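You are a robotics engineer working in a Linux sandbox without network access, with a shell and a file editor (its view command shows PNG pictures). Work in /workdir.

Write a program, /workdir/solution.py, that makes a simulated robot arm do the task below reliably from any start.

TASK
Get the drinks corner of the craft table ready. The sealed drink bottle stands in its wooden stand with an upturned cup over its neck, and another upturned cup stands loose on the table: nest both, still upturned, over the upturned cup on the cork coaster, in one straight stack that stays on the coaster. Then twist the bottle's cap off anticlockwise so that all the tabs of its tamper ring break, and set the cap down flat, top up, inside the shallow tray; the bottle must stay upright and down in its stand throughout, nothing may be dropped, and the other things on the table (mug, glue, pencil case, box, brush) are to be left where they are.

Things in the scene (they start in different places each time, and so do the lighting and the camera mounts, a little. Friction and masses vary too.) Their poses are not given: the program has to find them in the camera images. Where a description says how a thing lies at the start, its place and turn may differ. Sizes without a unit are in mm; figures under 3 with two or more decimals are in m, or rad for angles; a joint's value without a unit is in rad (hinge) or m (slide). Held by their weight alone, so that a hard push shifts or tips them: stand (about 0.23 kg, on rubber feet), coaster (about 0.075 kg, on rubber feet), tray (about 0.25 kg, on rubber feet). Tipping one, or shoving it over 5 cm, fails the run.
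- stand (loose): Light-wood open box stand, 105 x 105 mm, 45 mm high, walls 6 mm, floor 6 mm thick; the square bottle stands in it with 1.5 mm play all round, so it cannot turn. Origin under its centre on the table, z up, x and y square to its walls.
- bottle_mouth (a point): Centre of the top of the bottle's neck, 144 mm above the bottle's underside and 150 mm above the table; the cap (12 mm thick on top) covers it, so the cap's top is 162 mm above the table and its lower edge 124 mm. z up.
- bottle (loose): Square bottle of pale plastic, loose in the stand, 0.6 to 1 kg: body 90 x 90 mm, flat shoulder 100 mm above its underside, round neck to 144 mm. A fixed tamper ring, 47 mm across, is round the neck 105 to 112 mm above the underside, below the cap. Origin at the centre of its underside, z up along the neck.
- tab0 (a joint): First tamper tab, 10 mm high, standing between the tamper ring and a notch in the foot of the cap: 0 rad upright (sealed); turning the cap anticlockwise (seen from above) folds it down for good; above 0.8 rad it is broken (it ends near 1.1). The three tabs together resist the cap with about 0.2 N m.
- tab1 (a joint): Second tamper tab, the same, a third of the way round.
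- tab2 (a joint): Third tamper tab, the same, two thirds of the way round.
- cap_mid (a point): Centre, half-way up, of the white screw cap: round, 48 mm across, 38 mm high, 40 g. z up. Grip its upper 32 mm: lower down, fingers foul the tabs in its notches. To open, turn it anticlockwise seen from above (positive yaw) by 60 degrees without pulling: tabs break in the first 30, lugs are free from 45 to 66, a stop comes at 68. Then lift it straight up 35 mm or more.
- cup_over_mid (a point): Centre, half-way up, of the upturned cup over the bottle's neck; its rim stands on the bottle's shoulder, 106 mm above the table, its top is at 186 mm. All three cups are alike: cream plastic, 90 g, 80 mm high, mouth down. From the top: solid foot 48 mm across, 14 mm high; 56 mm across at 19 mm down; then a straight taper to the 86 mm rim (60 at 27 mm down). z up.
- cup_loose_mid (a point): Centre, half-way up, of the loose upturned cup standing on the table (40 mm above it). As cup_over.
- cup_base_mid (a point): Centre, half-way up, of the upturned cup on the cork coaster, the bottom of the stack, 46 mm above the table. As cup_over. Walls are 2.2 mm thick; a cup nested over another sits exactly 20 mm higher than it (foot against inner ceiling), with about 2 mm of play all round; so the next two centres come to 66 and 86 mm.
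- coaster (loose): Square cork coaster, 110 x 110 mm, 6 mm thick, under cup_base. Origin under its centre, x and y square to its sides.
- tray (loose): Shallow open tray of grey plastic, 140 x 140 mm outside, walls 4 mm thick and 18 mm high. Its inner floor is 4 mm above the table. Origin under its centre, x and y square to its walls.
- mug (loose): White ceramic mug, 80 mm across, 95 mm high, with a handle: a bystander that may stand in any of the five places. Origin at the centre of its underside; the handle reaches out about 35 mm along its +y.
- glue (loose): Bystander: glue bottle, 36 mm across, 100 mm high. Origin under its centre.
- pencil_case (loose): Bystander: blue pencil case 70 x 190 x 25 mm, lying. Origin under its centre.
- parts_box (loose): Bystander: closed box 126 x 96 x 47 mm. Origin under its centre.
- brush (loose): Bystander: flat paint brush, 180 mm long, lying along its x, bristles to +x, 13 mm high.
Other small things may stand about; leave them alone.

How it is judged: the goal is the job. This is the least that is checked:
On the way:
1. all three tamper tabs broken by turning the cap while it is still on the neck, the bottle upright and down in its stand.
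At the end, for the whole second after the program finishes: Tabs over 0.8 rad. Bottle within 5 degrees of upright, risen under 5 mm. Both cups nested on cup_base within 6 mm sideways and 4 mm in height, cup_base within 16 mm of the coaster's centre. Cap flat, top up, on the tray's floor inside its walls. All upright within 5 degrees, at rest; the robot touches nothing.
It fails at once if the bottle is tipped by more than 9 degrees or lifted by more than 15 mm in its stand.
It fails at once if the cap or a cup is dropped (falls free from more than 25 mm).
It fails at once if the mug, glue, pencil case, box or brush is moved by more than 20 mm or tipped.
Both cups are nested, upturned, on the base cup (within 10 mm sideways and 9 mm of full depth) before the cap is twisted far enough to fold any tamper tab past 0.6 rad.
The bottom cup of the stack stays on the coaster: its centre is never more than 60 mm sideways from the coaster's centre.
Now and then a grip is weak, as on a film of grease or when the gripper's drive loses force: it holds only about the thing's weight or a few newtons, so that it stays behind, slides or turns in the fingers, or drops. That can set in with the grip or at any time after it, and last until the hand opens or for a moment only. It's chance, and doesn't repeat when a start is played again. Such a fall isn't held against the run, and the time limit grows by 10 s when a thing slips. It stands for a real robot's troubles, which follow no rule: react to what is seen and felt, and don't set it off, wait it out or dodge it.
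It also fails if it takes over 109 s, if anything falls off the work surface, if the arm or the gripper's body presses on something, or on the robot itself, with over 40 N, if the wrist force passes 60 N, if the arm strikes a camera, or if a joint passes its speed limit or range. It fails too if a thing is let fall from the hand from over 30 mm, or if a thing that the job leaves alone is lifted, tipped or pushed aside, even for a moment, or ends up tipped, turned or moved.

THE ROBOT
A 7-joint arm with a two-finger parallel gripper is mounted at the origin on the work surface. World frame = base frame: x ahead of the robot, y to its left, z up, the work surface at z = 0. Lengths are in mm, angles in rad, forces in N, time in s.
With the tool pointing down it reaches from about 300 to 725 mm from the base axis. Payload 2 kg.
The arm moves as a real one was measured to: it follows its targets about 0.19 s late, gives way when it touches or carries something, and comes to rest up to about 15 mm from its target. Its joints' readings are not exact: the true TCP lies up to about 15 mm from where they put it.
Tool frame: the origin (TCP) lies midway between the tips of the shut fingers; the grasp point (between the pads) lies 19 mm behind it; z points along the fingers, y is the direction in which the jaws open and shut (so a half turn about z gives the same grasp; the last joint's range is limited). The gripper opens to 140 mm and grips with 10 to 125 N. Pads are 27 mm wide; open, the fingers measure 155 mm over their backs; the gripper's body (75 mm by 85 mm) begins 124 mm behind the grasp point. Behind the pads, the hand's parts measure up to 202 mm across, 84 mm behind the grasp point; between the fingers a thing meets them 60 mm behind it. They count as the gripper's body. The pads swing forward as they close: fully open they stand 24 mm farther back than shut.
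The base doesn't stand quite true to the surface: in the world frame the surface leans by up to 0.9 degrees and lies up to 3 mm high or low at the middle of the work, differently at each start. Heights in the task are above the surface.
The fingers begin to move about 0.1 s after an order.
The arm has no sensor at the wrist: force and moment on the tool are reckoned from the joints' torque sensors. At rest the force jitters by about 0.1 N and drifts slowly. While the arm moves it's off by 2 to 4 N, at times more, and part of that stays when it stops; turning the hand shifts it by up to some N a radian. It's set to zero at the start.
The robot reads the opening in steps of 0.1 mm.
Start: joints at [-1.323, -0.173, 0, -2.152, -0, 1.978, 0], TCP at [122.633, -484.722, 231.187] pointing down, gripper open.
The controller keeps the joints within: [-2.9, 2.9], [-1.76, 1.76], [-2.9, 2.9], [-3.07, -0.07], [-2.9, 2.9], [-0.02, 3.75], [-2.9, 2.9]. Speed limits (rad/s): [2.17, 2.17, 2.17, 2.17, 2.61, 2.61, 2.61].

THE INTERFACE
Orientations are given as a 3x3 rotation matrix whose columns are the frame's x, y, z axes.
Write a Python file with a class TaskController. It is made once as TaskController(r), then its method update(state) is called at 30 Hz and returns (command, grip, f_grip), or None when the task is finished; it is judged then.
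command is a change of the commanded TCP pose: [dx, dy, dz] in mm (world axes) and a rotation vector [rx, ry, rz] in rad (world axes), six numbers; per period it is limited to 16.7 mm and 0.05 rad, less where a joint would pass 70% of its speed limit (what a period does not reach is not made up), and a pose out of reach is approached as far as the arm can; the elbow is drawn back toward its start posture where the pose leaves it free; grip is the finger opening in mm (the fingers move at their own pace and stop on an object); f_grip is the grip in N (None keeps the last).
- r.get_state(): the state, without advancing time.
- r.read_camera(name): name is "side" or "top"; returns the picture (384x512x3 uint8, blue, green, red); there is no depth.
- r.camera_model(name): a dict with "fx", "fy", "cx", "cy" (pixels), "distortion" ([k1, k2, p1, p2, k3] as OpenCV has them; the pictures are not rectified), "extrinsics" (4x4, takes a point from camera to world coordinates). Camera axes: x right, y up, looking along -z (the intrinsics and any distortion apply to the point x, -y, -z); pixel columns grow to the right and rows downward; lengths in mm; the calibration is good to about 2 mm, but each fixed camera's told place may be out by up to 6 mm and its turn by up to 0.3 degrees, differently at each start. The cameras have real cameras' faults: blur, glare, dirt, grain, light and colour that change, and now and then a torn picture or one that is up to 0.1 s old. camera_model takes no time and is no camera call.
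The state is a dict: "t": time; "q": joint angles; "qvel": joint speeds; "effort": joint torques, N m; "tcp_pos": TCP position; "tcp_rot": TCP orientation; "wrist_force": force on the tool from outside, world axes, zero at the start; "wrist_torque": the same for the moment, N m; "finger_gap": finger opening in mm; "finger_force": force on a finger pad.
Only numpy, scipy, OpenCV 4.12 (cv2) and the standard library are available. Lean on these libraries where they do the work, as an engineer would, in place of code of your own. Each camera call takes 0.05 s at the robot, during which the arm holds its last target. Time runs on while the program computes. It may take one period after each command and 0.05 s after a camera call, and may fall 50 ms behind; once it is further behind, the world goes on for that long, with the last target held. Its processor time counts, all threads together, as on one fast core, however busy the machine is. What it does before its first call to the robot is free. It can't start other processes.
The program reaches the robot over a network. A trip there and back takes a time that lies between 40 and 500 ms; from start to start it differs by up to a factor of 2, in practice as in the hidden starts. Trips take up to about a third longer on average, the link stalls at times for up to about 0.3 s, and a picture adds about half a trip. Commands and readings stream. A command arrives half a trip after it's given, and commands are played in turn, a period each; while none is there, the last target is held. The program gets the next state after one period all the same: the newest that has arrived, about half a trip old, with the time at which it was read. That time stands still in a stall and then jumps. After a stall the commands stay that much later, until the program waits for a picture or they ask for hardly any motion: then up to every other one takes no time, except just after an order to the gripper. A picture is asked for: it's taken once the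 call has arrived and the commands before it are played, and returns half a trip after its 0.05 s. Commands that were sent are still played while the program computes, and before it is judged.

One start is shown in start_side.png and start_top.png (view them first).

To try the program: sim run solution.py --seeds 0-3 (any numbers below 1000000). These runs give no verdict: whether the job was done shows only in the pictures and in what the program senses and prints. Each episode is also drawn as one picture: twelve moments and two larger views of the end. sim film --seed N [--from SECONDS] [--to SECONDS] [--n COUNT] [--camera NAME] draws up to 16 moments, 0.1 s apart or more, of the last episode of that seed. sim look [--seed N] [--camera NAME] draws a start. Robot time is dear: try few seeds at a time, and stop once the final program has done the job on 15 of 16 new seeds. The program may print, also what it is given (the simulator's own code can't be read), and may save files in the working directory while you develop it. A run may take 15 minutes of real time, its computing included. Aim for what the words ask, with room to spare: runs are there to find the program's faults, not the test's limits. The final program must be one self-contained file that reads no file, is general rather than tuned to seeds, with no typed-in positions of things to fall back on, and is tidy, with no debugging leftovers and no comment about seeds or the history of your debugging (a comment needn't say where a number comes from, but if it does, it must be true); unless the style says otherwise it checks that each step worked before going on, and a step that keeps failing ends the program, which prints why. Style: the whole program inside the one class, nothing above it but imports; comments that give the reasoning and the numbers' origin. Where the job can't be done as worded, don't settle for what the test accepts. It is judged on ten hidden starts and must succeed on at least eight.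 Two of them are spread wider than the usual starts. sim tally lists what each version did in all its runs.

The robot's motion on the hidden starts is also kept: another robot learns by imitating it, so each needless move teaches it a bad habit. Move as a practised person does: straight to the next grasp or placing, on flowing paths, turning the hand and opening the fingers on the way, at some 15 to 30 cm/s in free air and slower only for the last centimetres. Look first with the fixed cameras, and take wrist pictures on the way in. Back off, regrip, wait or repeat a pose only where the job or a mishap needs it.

View /workdir/start_side.png

View /workdir/start_top.png

```bash
cd /workdir; ls -la; sim --help; sim run --help; sim look --help; sim film --help; nproc; python3 -c "import cv2,scipy,numpy;print(cv2.__version__,scipy.__version__,numpy.__version__)"
```

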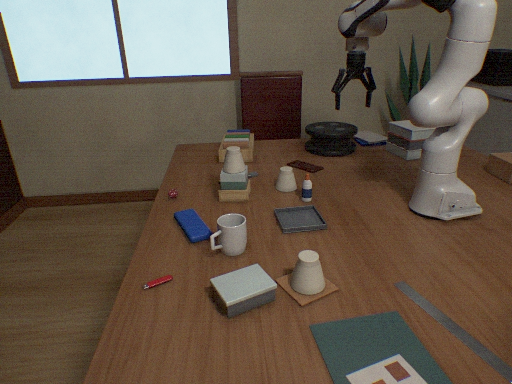

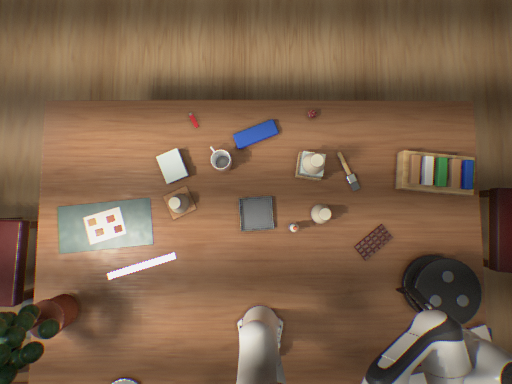

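```text
total 616
drwxr-xr-x  3 agent agent   4096 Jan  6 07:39 .
drwxr-xr-x 23 root  root    4096 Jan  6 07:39 ..
drwxr-xr-x  2 agent agent   4096 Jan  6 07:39 pics
-rw-r--r--  1 agent agent 352152 Jan  1  1970 start_side.png
-rw-r--r--  1 agent agent 263980 Jan  1  1970 start_top.png
usage: sim [-h] {run,look,film,tally} ...

positional arguments:
  {run,look,film,tally}

options:
  -h, --help            show this help message and exit
usage: sim run [-h] [--seeds SEEDS] [--film] program

positional arguments:
  program

options:
  -h, --help     show this help message and exit
  --seeds SEEDS
  --film
usage: sim look [-h] [--seed SEED] [--camera CAMERA]

options:
  -h, --help       show this help message and exit
  --seed SEED
  --camera CAMERA
usage: sim film [-h] [--seed SEED] [--from START] [--to STOP] [--n N]
                [--camera CAMERA]

options:
  -h, --help       show this help message and exit
  --seed SEED
  --from START
  --to STOP
  --n N
  --camera CAMERA
4
4.12.0 1.16.1 2.3.5
```

```bash
cd /workdir; mkdir -p data; cat > cap.py <<'E'
import numpy as np, cv2, pickle, time, os
class TaskController:
    def __init__(s,r):
        s.r=r
        st=r.get_state()
        d={'state':st}
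        for n in ('side','top'):
            d[n+'_m']=r.camera_model(n)
            d[n]=[]
        for i in range(4):
            for n in ('side','top'):
                d[n].append(r.read_camera(n)); print(n,r.get_state()['t'])
        k=0
        while os.path.exists('data/c%03d.pkl'%k):k+=1
        k='%03d'%k
        pickle.dump(d,open('data/c%s.pkl'%k,'wb'))
        print(k,st,d['side_m'],d['top_m'])
        print([x for x in dir(r) if not x.startswith('_')])
    def update(s,st):
        return None
E
sim run cap.py --seeds 0-1; ls data pics; sim tally
```

```text
seed 0: ran (3.83 s)
  peaks (forces smoothed over 0.04 s; joint_speed as a share of its limit): {'wrist_N': 0.09, 'joint_speed': 0.0}
  printed:
    side 0.2083
    top 0.5583
    side 0.85
    top 1.1417
    side 1.4833
    top 1.775
    side 2.0917
    top 2.4417
    000 {'t': 0.0, 'q': array([-1.32301062e+00, -1.71150898e-01,  2.06116435e-05, -2.15167802e+00,
           -4.42424523e-08,  1.97826865e+00,  2.01310302e-05]), 'qvel': array([-0.00184666, -0.0012749 , -0.00174611, -0.00025955,  0.00068331,
            0.00234662,  0.00035892]), 'effort': array([ -0.06142818, -25.76670217,  -0.2201276 ,  24.09176628,
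             0.65236873,   2.60109544,   0.05367986]), 'tcp_pos': array([ 122.58016384, -484.49623256,  230.07046234]), 'tcp_rot': array([[ 2.45257457e-01, -9.69457822e-01, -5.57396287e-04],
           [-9.69455352e-01, -2.45258090e-01,  2.18861547e-03],
           [-2.25847633e-03,  3.59654976e-06, -9.99997450e-01]]), 'wrist_force': array([0., 0., 0.]), 'wrist_torque': array([-0.00387353, -0.00250554, -0.0058264 ]), 'finger_force': 0.0, 'finger_gap': 139.94799999999998} {'fx': 368.848, 'fy': 368.73066666666665, 'cx': 257.58, 'cy': 191.2493333333333, 'distortion': array([ 7.630e-03, -4.988e-02, -9.000e-05, -4.700e-04,  3.309e-02]), 'extrinsics': array([[-9.98584235e-01, -1.89292021e-03,  5.31595947e-02,
             6.49246255e+02],
           [ 4.94413812e-02, -4.01701569e-01,  9.14435017e-01,
             1.03820679e+03],
           [ 1.96233401e-02,  9.15768675e-01,  4.01226442e-01,
             5.70960773e+02],
           [ 0.00000000e+00,  0.00000000e+00,  0.00000000e+00,
             1.00000000e+00]])} {'fx': 293.384, 'fy': 293.432, 'cx': 256.524, 'cy': 185.292, 'distortion': array([-3.283e-02,  3.659e-02, -2.300e-04,  3.000e-05, -1.260e-02]), 'extrinsics': array([[-7.33928561e-03,  9.93638984e-01, -1.12373061e-01,
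             4.57585944e+02],
           [-9.99953022e-01, -8.00418779e-03, -5.46689917e-03,
            -1.81583525e+01],
           [-6.33157922e-03,  1.12327659e-01,  9.93651050e-01,
             1.24737083e+03],
           [ 0.00000000e+00,  0.00000000e+00,  0.00000000e+00,
             1.00000000e+00]])}
    ['MotionError', 'camera_model', 'get_state', 'read_camera']
seed 1: ran (3.82 s)
  peaks (forces smoothed over 0.04 s; joint_speed as a share of its limit): {'wrist_N': 0.05, 'joint_speed': 0.0}
  printed:
    side 0.2083
    top 0.5583
    side 0.8917
    top 1.1833
    side 1.4667
    top 1.8167
    side 2.125
    top 2.4333
    001 {'t': 0.0, 'q': array([-1.32299771e+00, -1.71155407e-01,  2.51307937e-06, -2.15169341e+00,
            3.59076773e-06,  1.97829761e+00, -5.29057516e-06]), 'qvel': array([-0.00152616, -0.00025011,  0.00210662,  0.00139748,  0.00088499,
            0.00158342,  0.00060557]), 'effort': array([  0.31062827, -25.91922166,   0.21590459,  24.07388516,
             0.67781144,   2.59126618,   0.05221447]), 'tcp_pos': array([ 122.58008723, -484.50042179,  230.06797701]), 'tcp_rot': array([[ 2.45275944e-01, -9.69453151e-01, -5.46724972e-04],
           [-9.69450717e-01, -2.45276553e-01,  2.17265610e-03],
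           [-2.24038712e-03, -2.87736027e-06, -9.99997490e-01]]), 'wrist_force': array([0., 0., 0.]), 'wrist_torque': array([ 0.00574955, -0.0131547 ,  0.00389195]), 'finger_force': 0.0, 'finger_gap': 139.94799999999998} {'fx': 368.848, 'fy': 368.73066666666665, 'cx': 257.58, 'cy': 191.2493333333333, 'distortion': array([ 7.630e-03, -4.988e-02, -9.000e-05, -4.700e-04,  3.309e-02]), 'extrinsics': array([[-9.97479969e-01, -3.57425196e-02,  6.12877153e-02,
             6.55441746e+02],
           [ 7.04647159e-02, -3.98360532e-01,  9.14518239e-01,
             1.05807783e+03],
           [-8.27257920e-03,  9.16532246e-01,  3.99875238e-01,
             5.73195255e+02],
           [ 0.00000000e+00,  0.00000000e+00,  0.00000000e+00,
             1.00000000e+00]])} {'fx': 293.384, 'fy': 293.432, 'cx': 256.524, 'cy': 185.292, 'distortion': array([-3.283e-02,  3.659e-02, -2.300e-04,  3.000e-05, -1.260e-02]), 'extrinsics': array([[-2.04080359e-02,  9.93879701e-01, -1.08566346e-01,
             4.54614355e+02],
           [-9.99791309e-01, -2.03875608e-02,  1.29869033e-03,
             3.55230908e+00],
           [-9.22661033e-04,  1.08570193e-01,  9.94088357e-01,
             1.26799009e+03],
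           [ 0.00000000e+00,  0.00000000e+00,  0.00000000e+00,
             1.00000000e+00]])}
    ['MotionError', 'camera_model', 'get_state', 'read_camera']
2 run
data:
c000.pkl
c001.pkl

pics:
version 1, cap.py: 2 runs, on seeds 0-1; peak wrist force 0 N, highest fall 0 mm, largest shift of a thing to be left alone 0 mm
The program as it stands hasn't run.
```

```bash
cd /workdir; sim look --seed 2; sim look --seed 2 --camera top;  sim look --seed 2 --camera wrist; ls -la pics . ; python3 -c "
import cv2,glob
for f in glob.glob('pics/*')+glob.glob('*.png'): print(f,cv2.imread(f).shape)"
```

```text
picture: /workdir/pics/look_1.png
picture: /workdir/pics/look_2.png
.:
total 624
drwxr-xr-x  4 agent agent   4096 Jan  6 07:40 .
drwxr-xr-x 23 root  root    4096 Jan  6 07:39 ..
-rw-r--r--  1 agent agent    662 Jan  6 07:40 cap.py
drwxr-xr-x  2 agent agent   4096 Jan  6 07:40 data
drwxr-xr-x  2 agent agent   4096 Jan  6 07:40 pics
-rw-r--r--  1 agent agent 352152 Jan  1  1970 start_side.png
-rw-r--r--  1 agent agent 263980 Jan  1  1970 start_top.png

pics:
total 624
drwxr-xr-x 2 agent agent   4096 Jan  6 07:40 .
drwxr-xr-x 4 agent agent   4096 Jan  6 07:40 ..
-rw-r--r-- 1 agent agent 238071 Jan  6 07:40 look_1.png
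-rw-r--r-- 1 agent agent 386110 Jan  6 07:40 look_2.png
pics/look_1.png (384, 512, 3)
pics/look_2.png (384, 512, 3)
start_side.png (384, 512, 3)
start_top.png (384, 512, 3)
refused: cameras: side, top
```

```bash
cd /workdir; mkdir -p looks; for s in 0 1 2 3 4 5 6 7 8 9 10 11; do for c in side top; do p=$(sim look --seed $s --camera $c | awk '{print $2}'); mv $p looks/${s}_$c.png; done; done
python3 -c "
import cv2,numpy as np
for c,cr in (('top',(slice(70,310),slice(96,416))),('side',(slice(110,350),slice(100,420)))):
  for b in range(2):
    ims=[cv2.resize(cv2.imread(f'looks/{s}_{c}.png')[cr],None,fx=2,fy=2,interpolation=cv2.INTER_CUBIC) for s in range(b*6,b*6+6)]
    cv2.imwrite(f'm_{c}{b}.png',np.vstack([np.hstack(ims[:3]),np.hstack(ims[3:])]))
"
```

View /workdir/m_top0.png

View /workdir/m_side0.png

View /workdir/m_top1.png

View /workdir/m_side1.png

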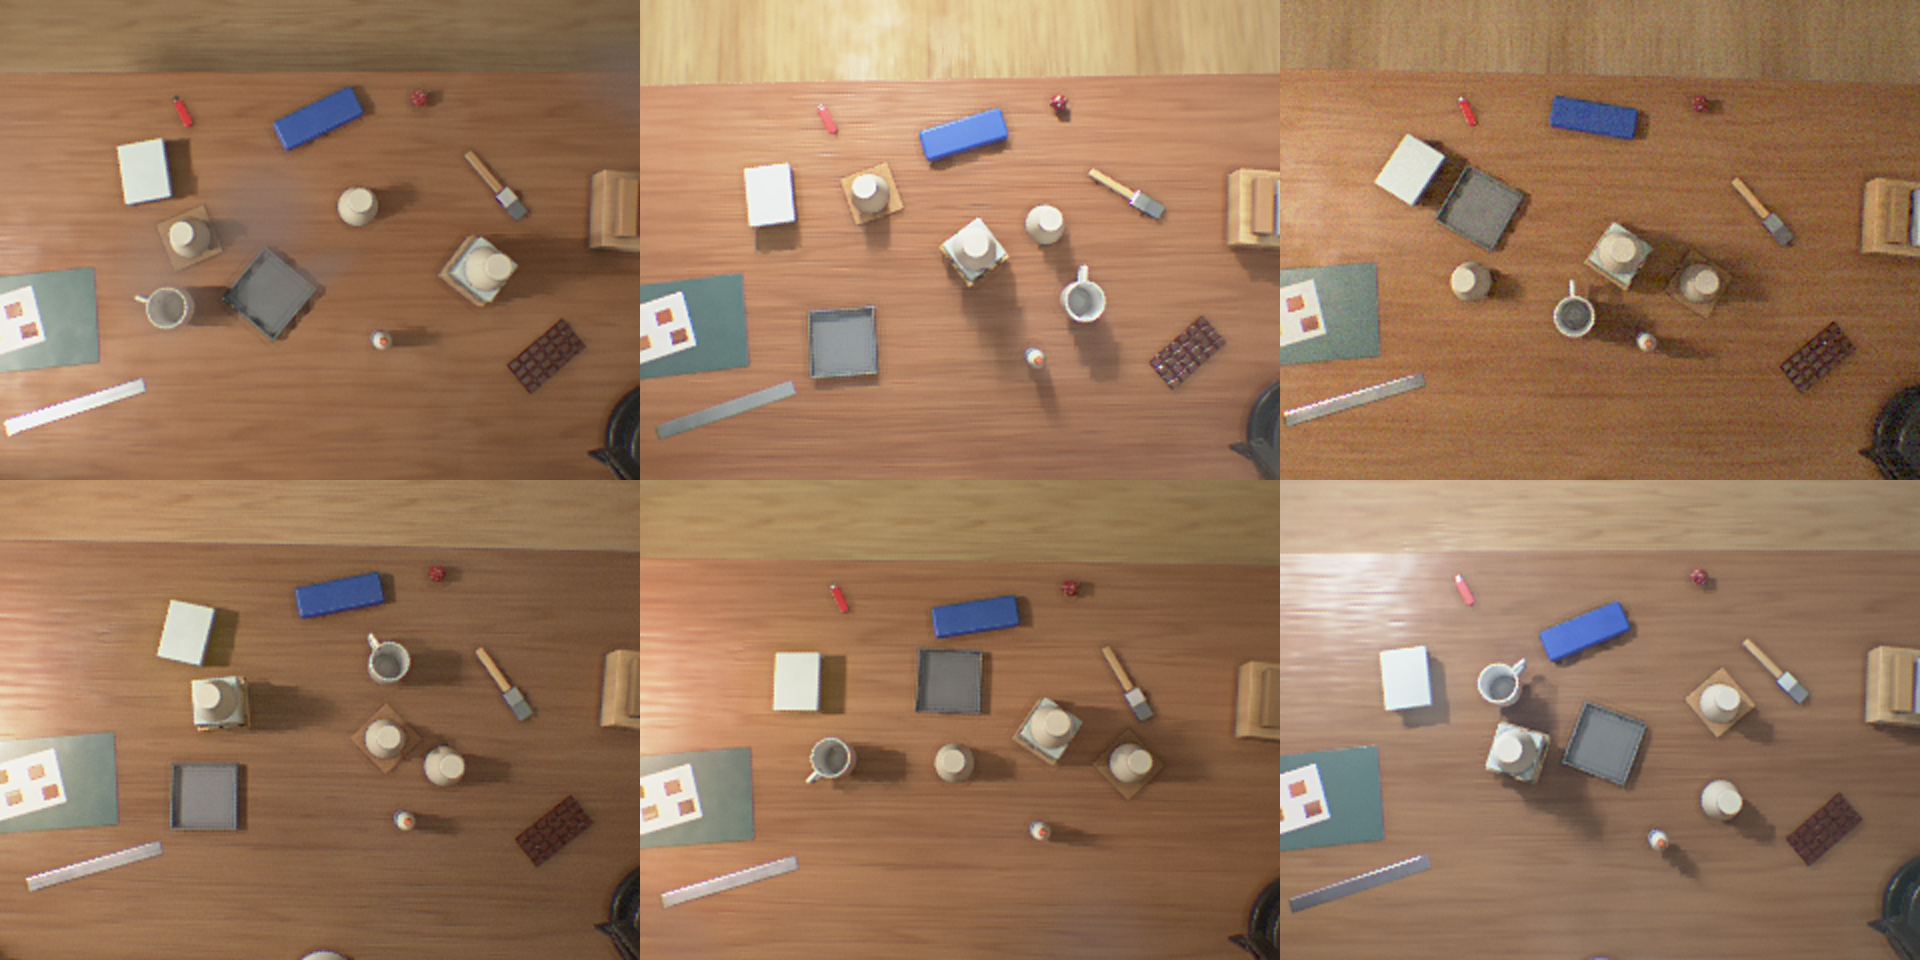

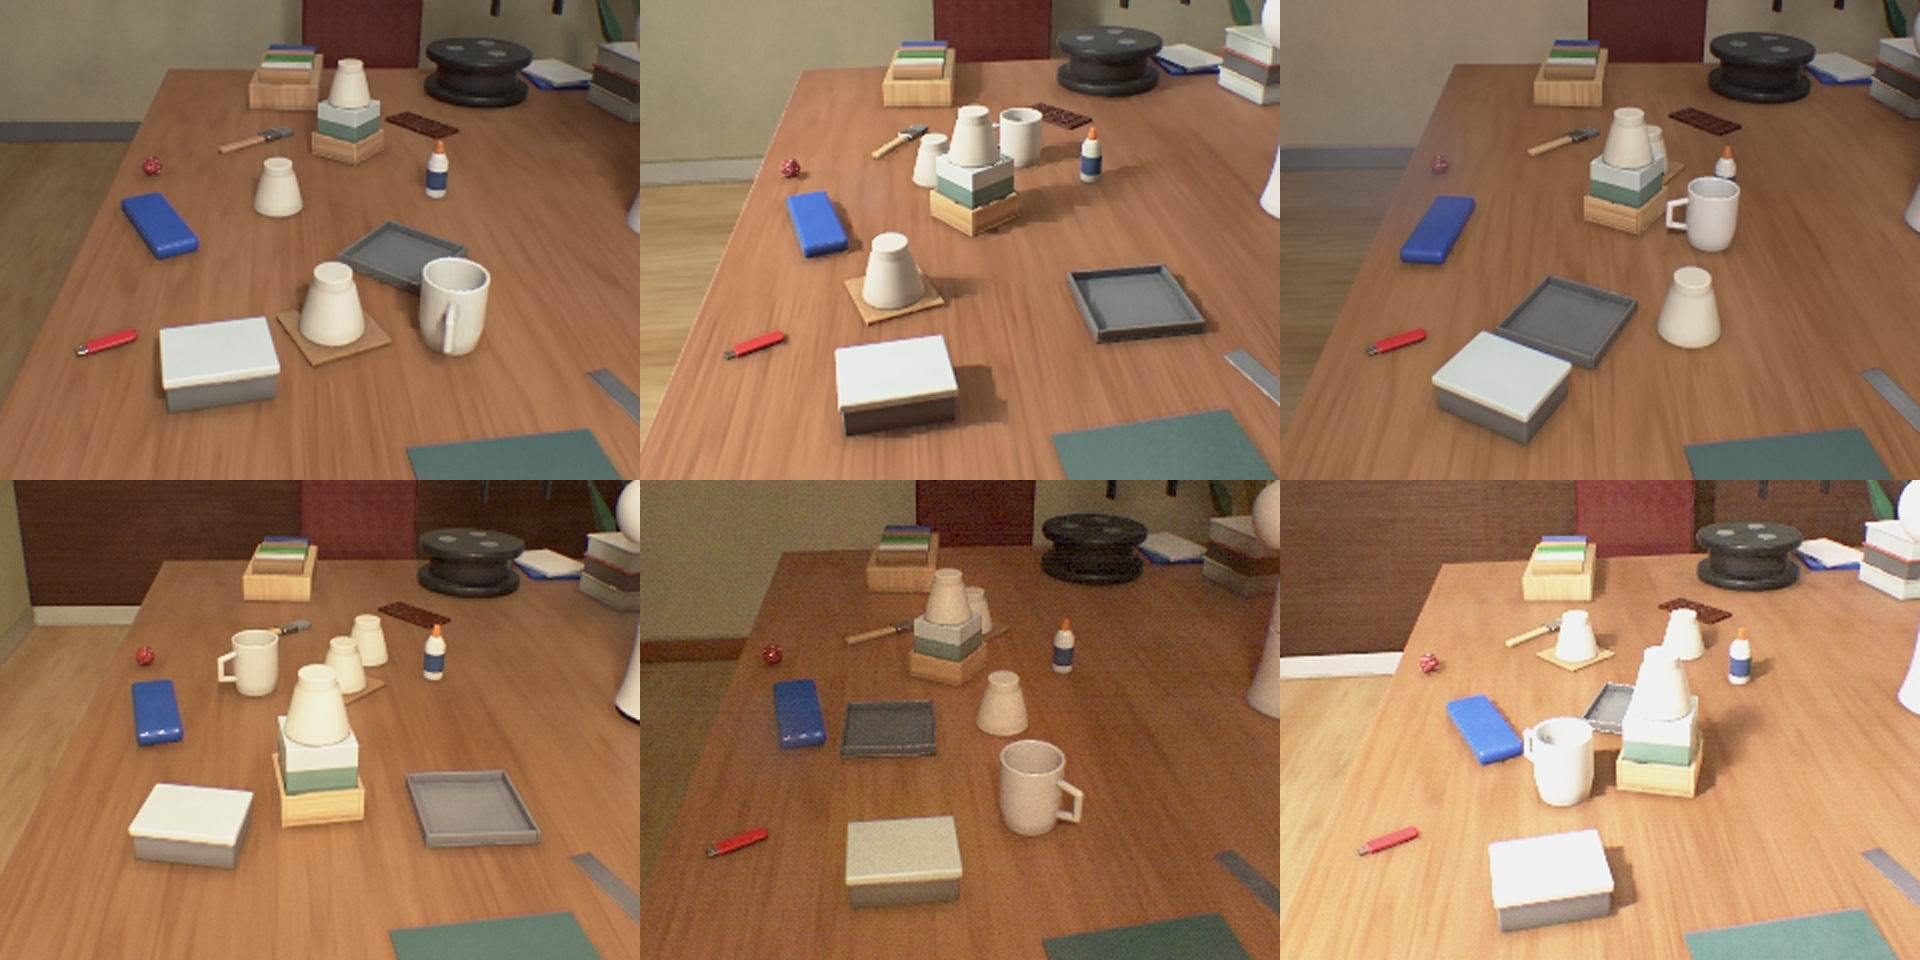

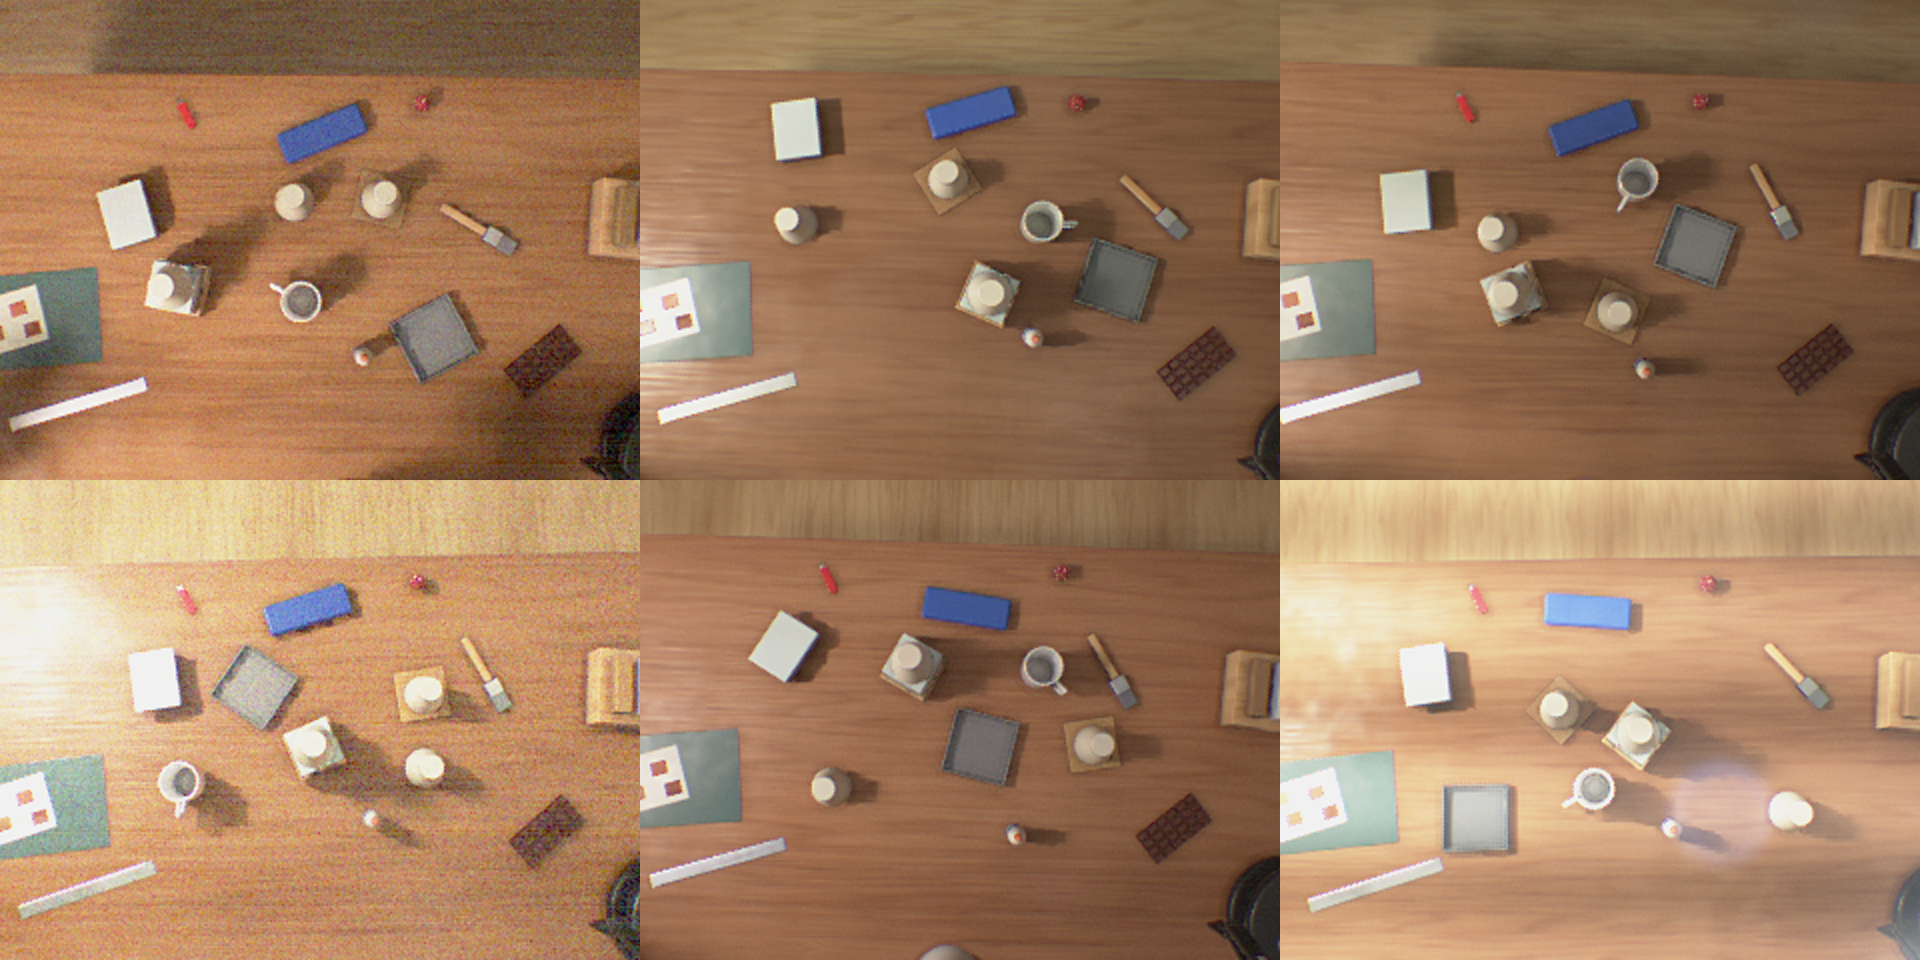

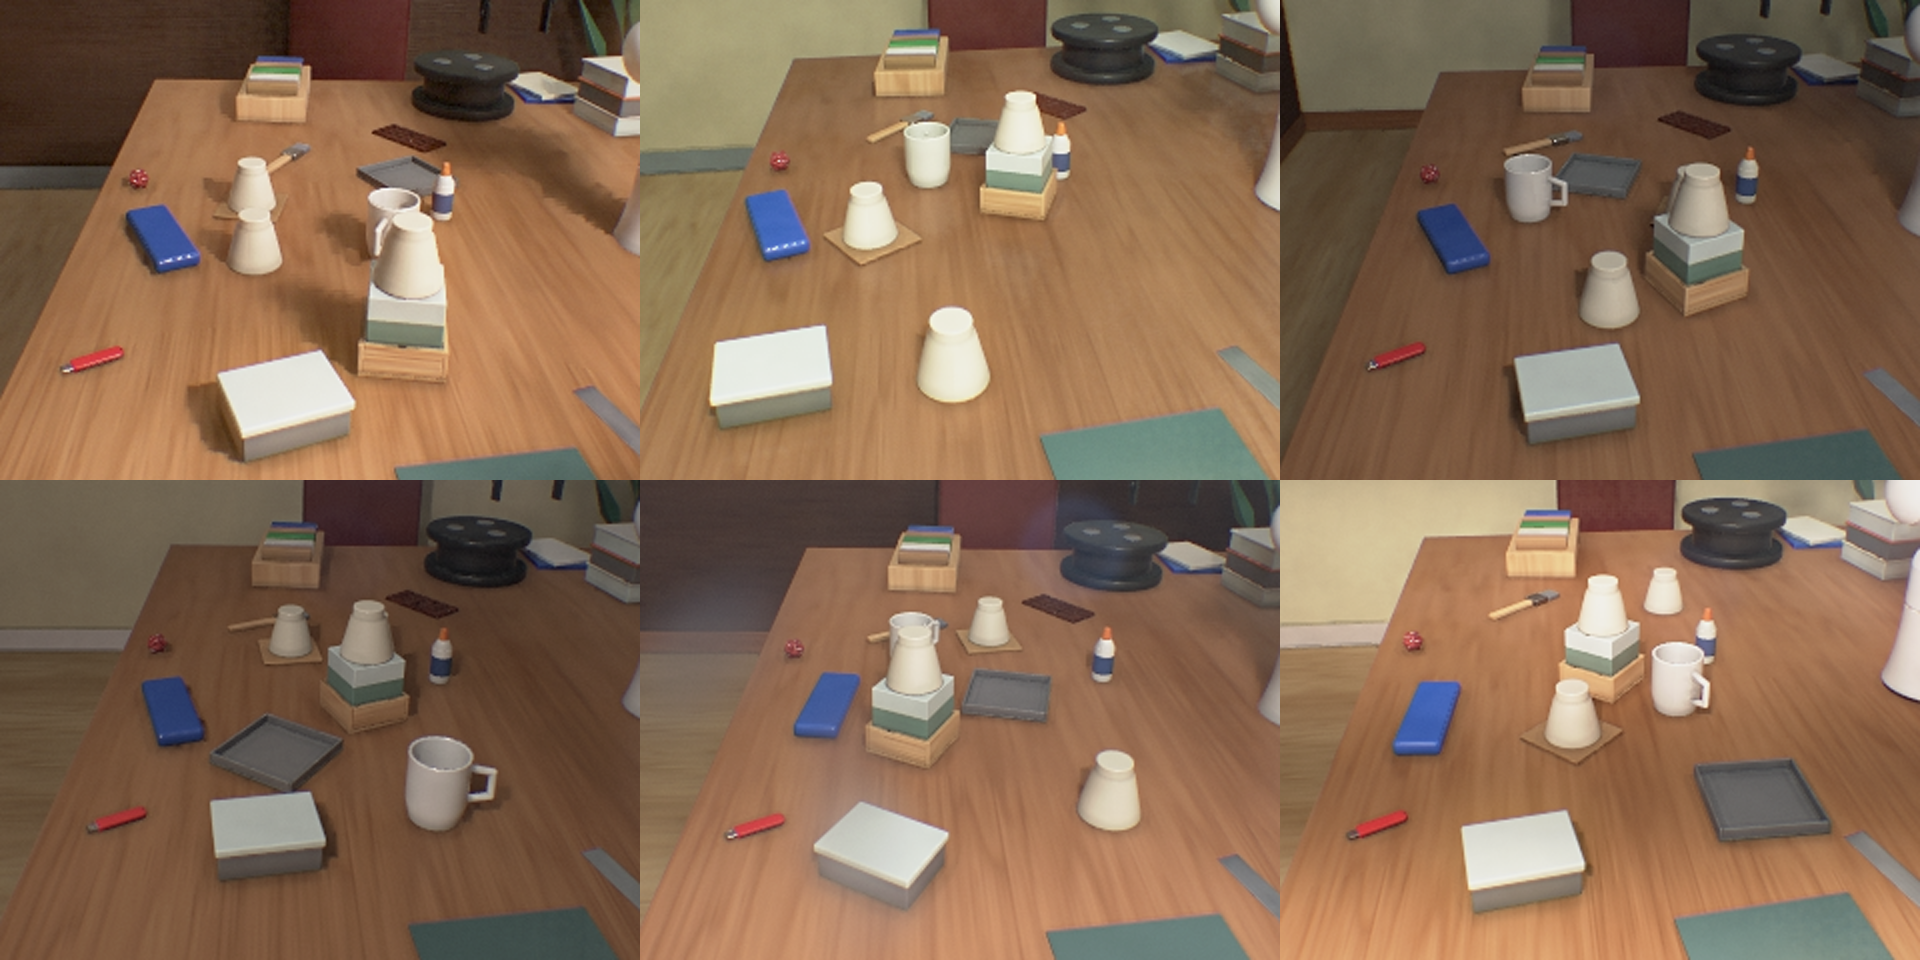

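```bash
cd /workdir; cat > exp1.py <<'E'
import numpy as np, cv2, pickle, os
from scipy.spatial.transform import Rotation as Ro
def down(yaw): return Ro.from_euler('z',yaw).as_matrix()@np.diag([1.,-1,-1])
class TaskController:
    def __init__(s,r):
        s.r=r; s.st=r.get_state(); s.p=s.st['tcp_pos'].copy(); s.R=s.st['tcp_rot'].copy(); s.g=140
        s.d={'log':[],'pics':[]}
        for n in ('side','top'): s.d[n+'_m']=r.camera_model(n)
        s.gen=s.run()
    def pic(s,names=('side','top')):
        for n in names:
            im=s.r.read_camera(n); s.d['pics'].append((n,im,s.r.get_state()))
    def move(s,p,yaw,T,g=None):
        p0=s.p.copy(); rv=Ro.from_matrix(down(np.radians(yaw))@s.R.T).as_rotvec(); n=int(T*30); a0=0
        if g is not None: s.g=g
        for i in range(1,n+1):
            u=i/n; a=u**3*(10-15*u+6*u*u)
            yield np.r_[(np.array(p)-p0)*(a-a0),rv*(a-a0)]; a0=a
    def wait(s,T):
        for i in range(int(T*30)): yield np.zeros(6)
    def run(s):
        s.pic()
        for p,yaw,T,g in [((420,-270,250),0,2.2,140),((560,-150,250),0,1.3,140),((470,20,250),0,1.3,140),((470,20,250),-90,2.2,140),((600,180,250),-90,1.5,140),((430,260,250),0,2.2,140),
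             ((480,480,330),90,2.2,140),((480,480,330),45,1.2,140),((480,480,330),0,1.2,140),((480,480,330),90,2.2,100),((480,480,330),90,.5,48)]:
            yield from s.move(p,yaw,T,g); yield from s.wait(.8); s.pic(('side','top') if p[1]<400 else ('side','side'))
    def update(s,st):
        s.d['log'].append((st,s.p.copy(),s.R.copy(),s.g))
        c=next(s.gen,None)
        if c is None:
            k=0
            while os.path.exists('data/e%03d.pkl'%k):k+=1
            pickle.dump(s.d,open('data/e%03d.pkl'%k,'wb')); return None
        s.p=s.p+c[:3]; s.R=Ro.from_rotvec(c[3:]).as_matrix()@s.R
        return c,s.g,30
E
time sim run exp1.py --seeds 1; python3 -c "import matplotlib; print(matplotlib.__version__)"; ls pics
```

```text
seed 1: ran (35.85 s)
  peaks (forces smoothed over 0.04 s; joint_speed as a share of its limit): {'wrist_N': 1.31, 'joint_speed': 0.5}
seed 1 drawn, picture: /workdir/pics/film_3_1.png
1 run
film_3_1.png
look_1.png
look_2.png

real	0m38.118s
user	0m0.022s
sys	0m0.004s
Traceback (most recent call last):
  File "<string>", line 1, in <module>
    import matplotlib; print(matplotlib.__version__)
    ^^^^^^^^^^^^^^^^^
ModuleNotFoundError: No module named 'matplotlib'
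```

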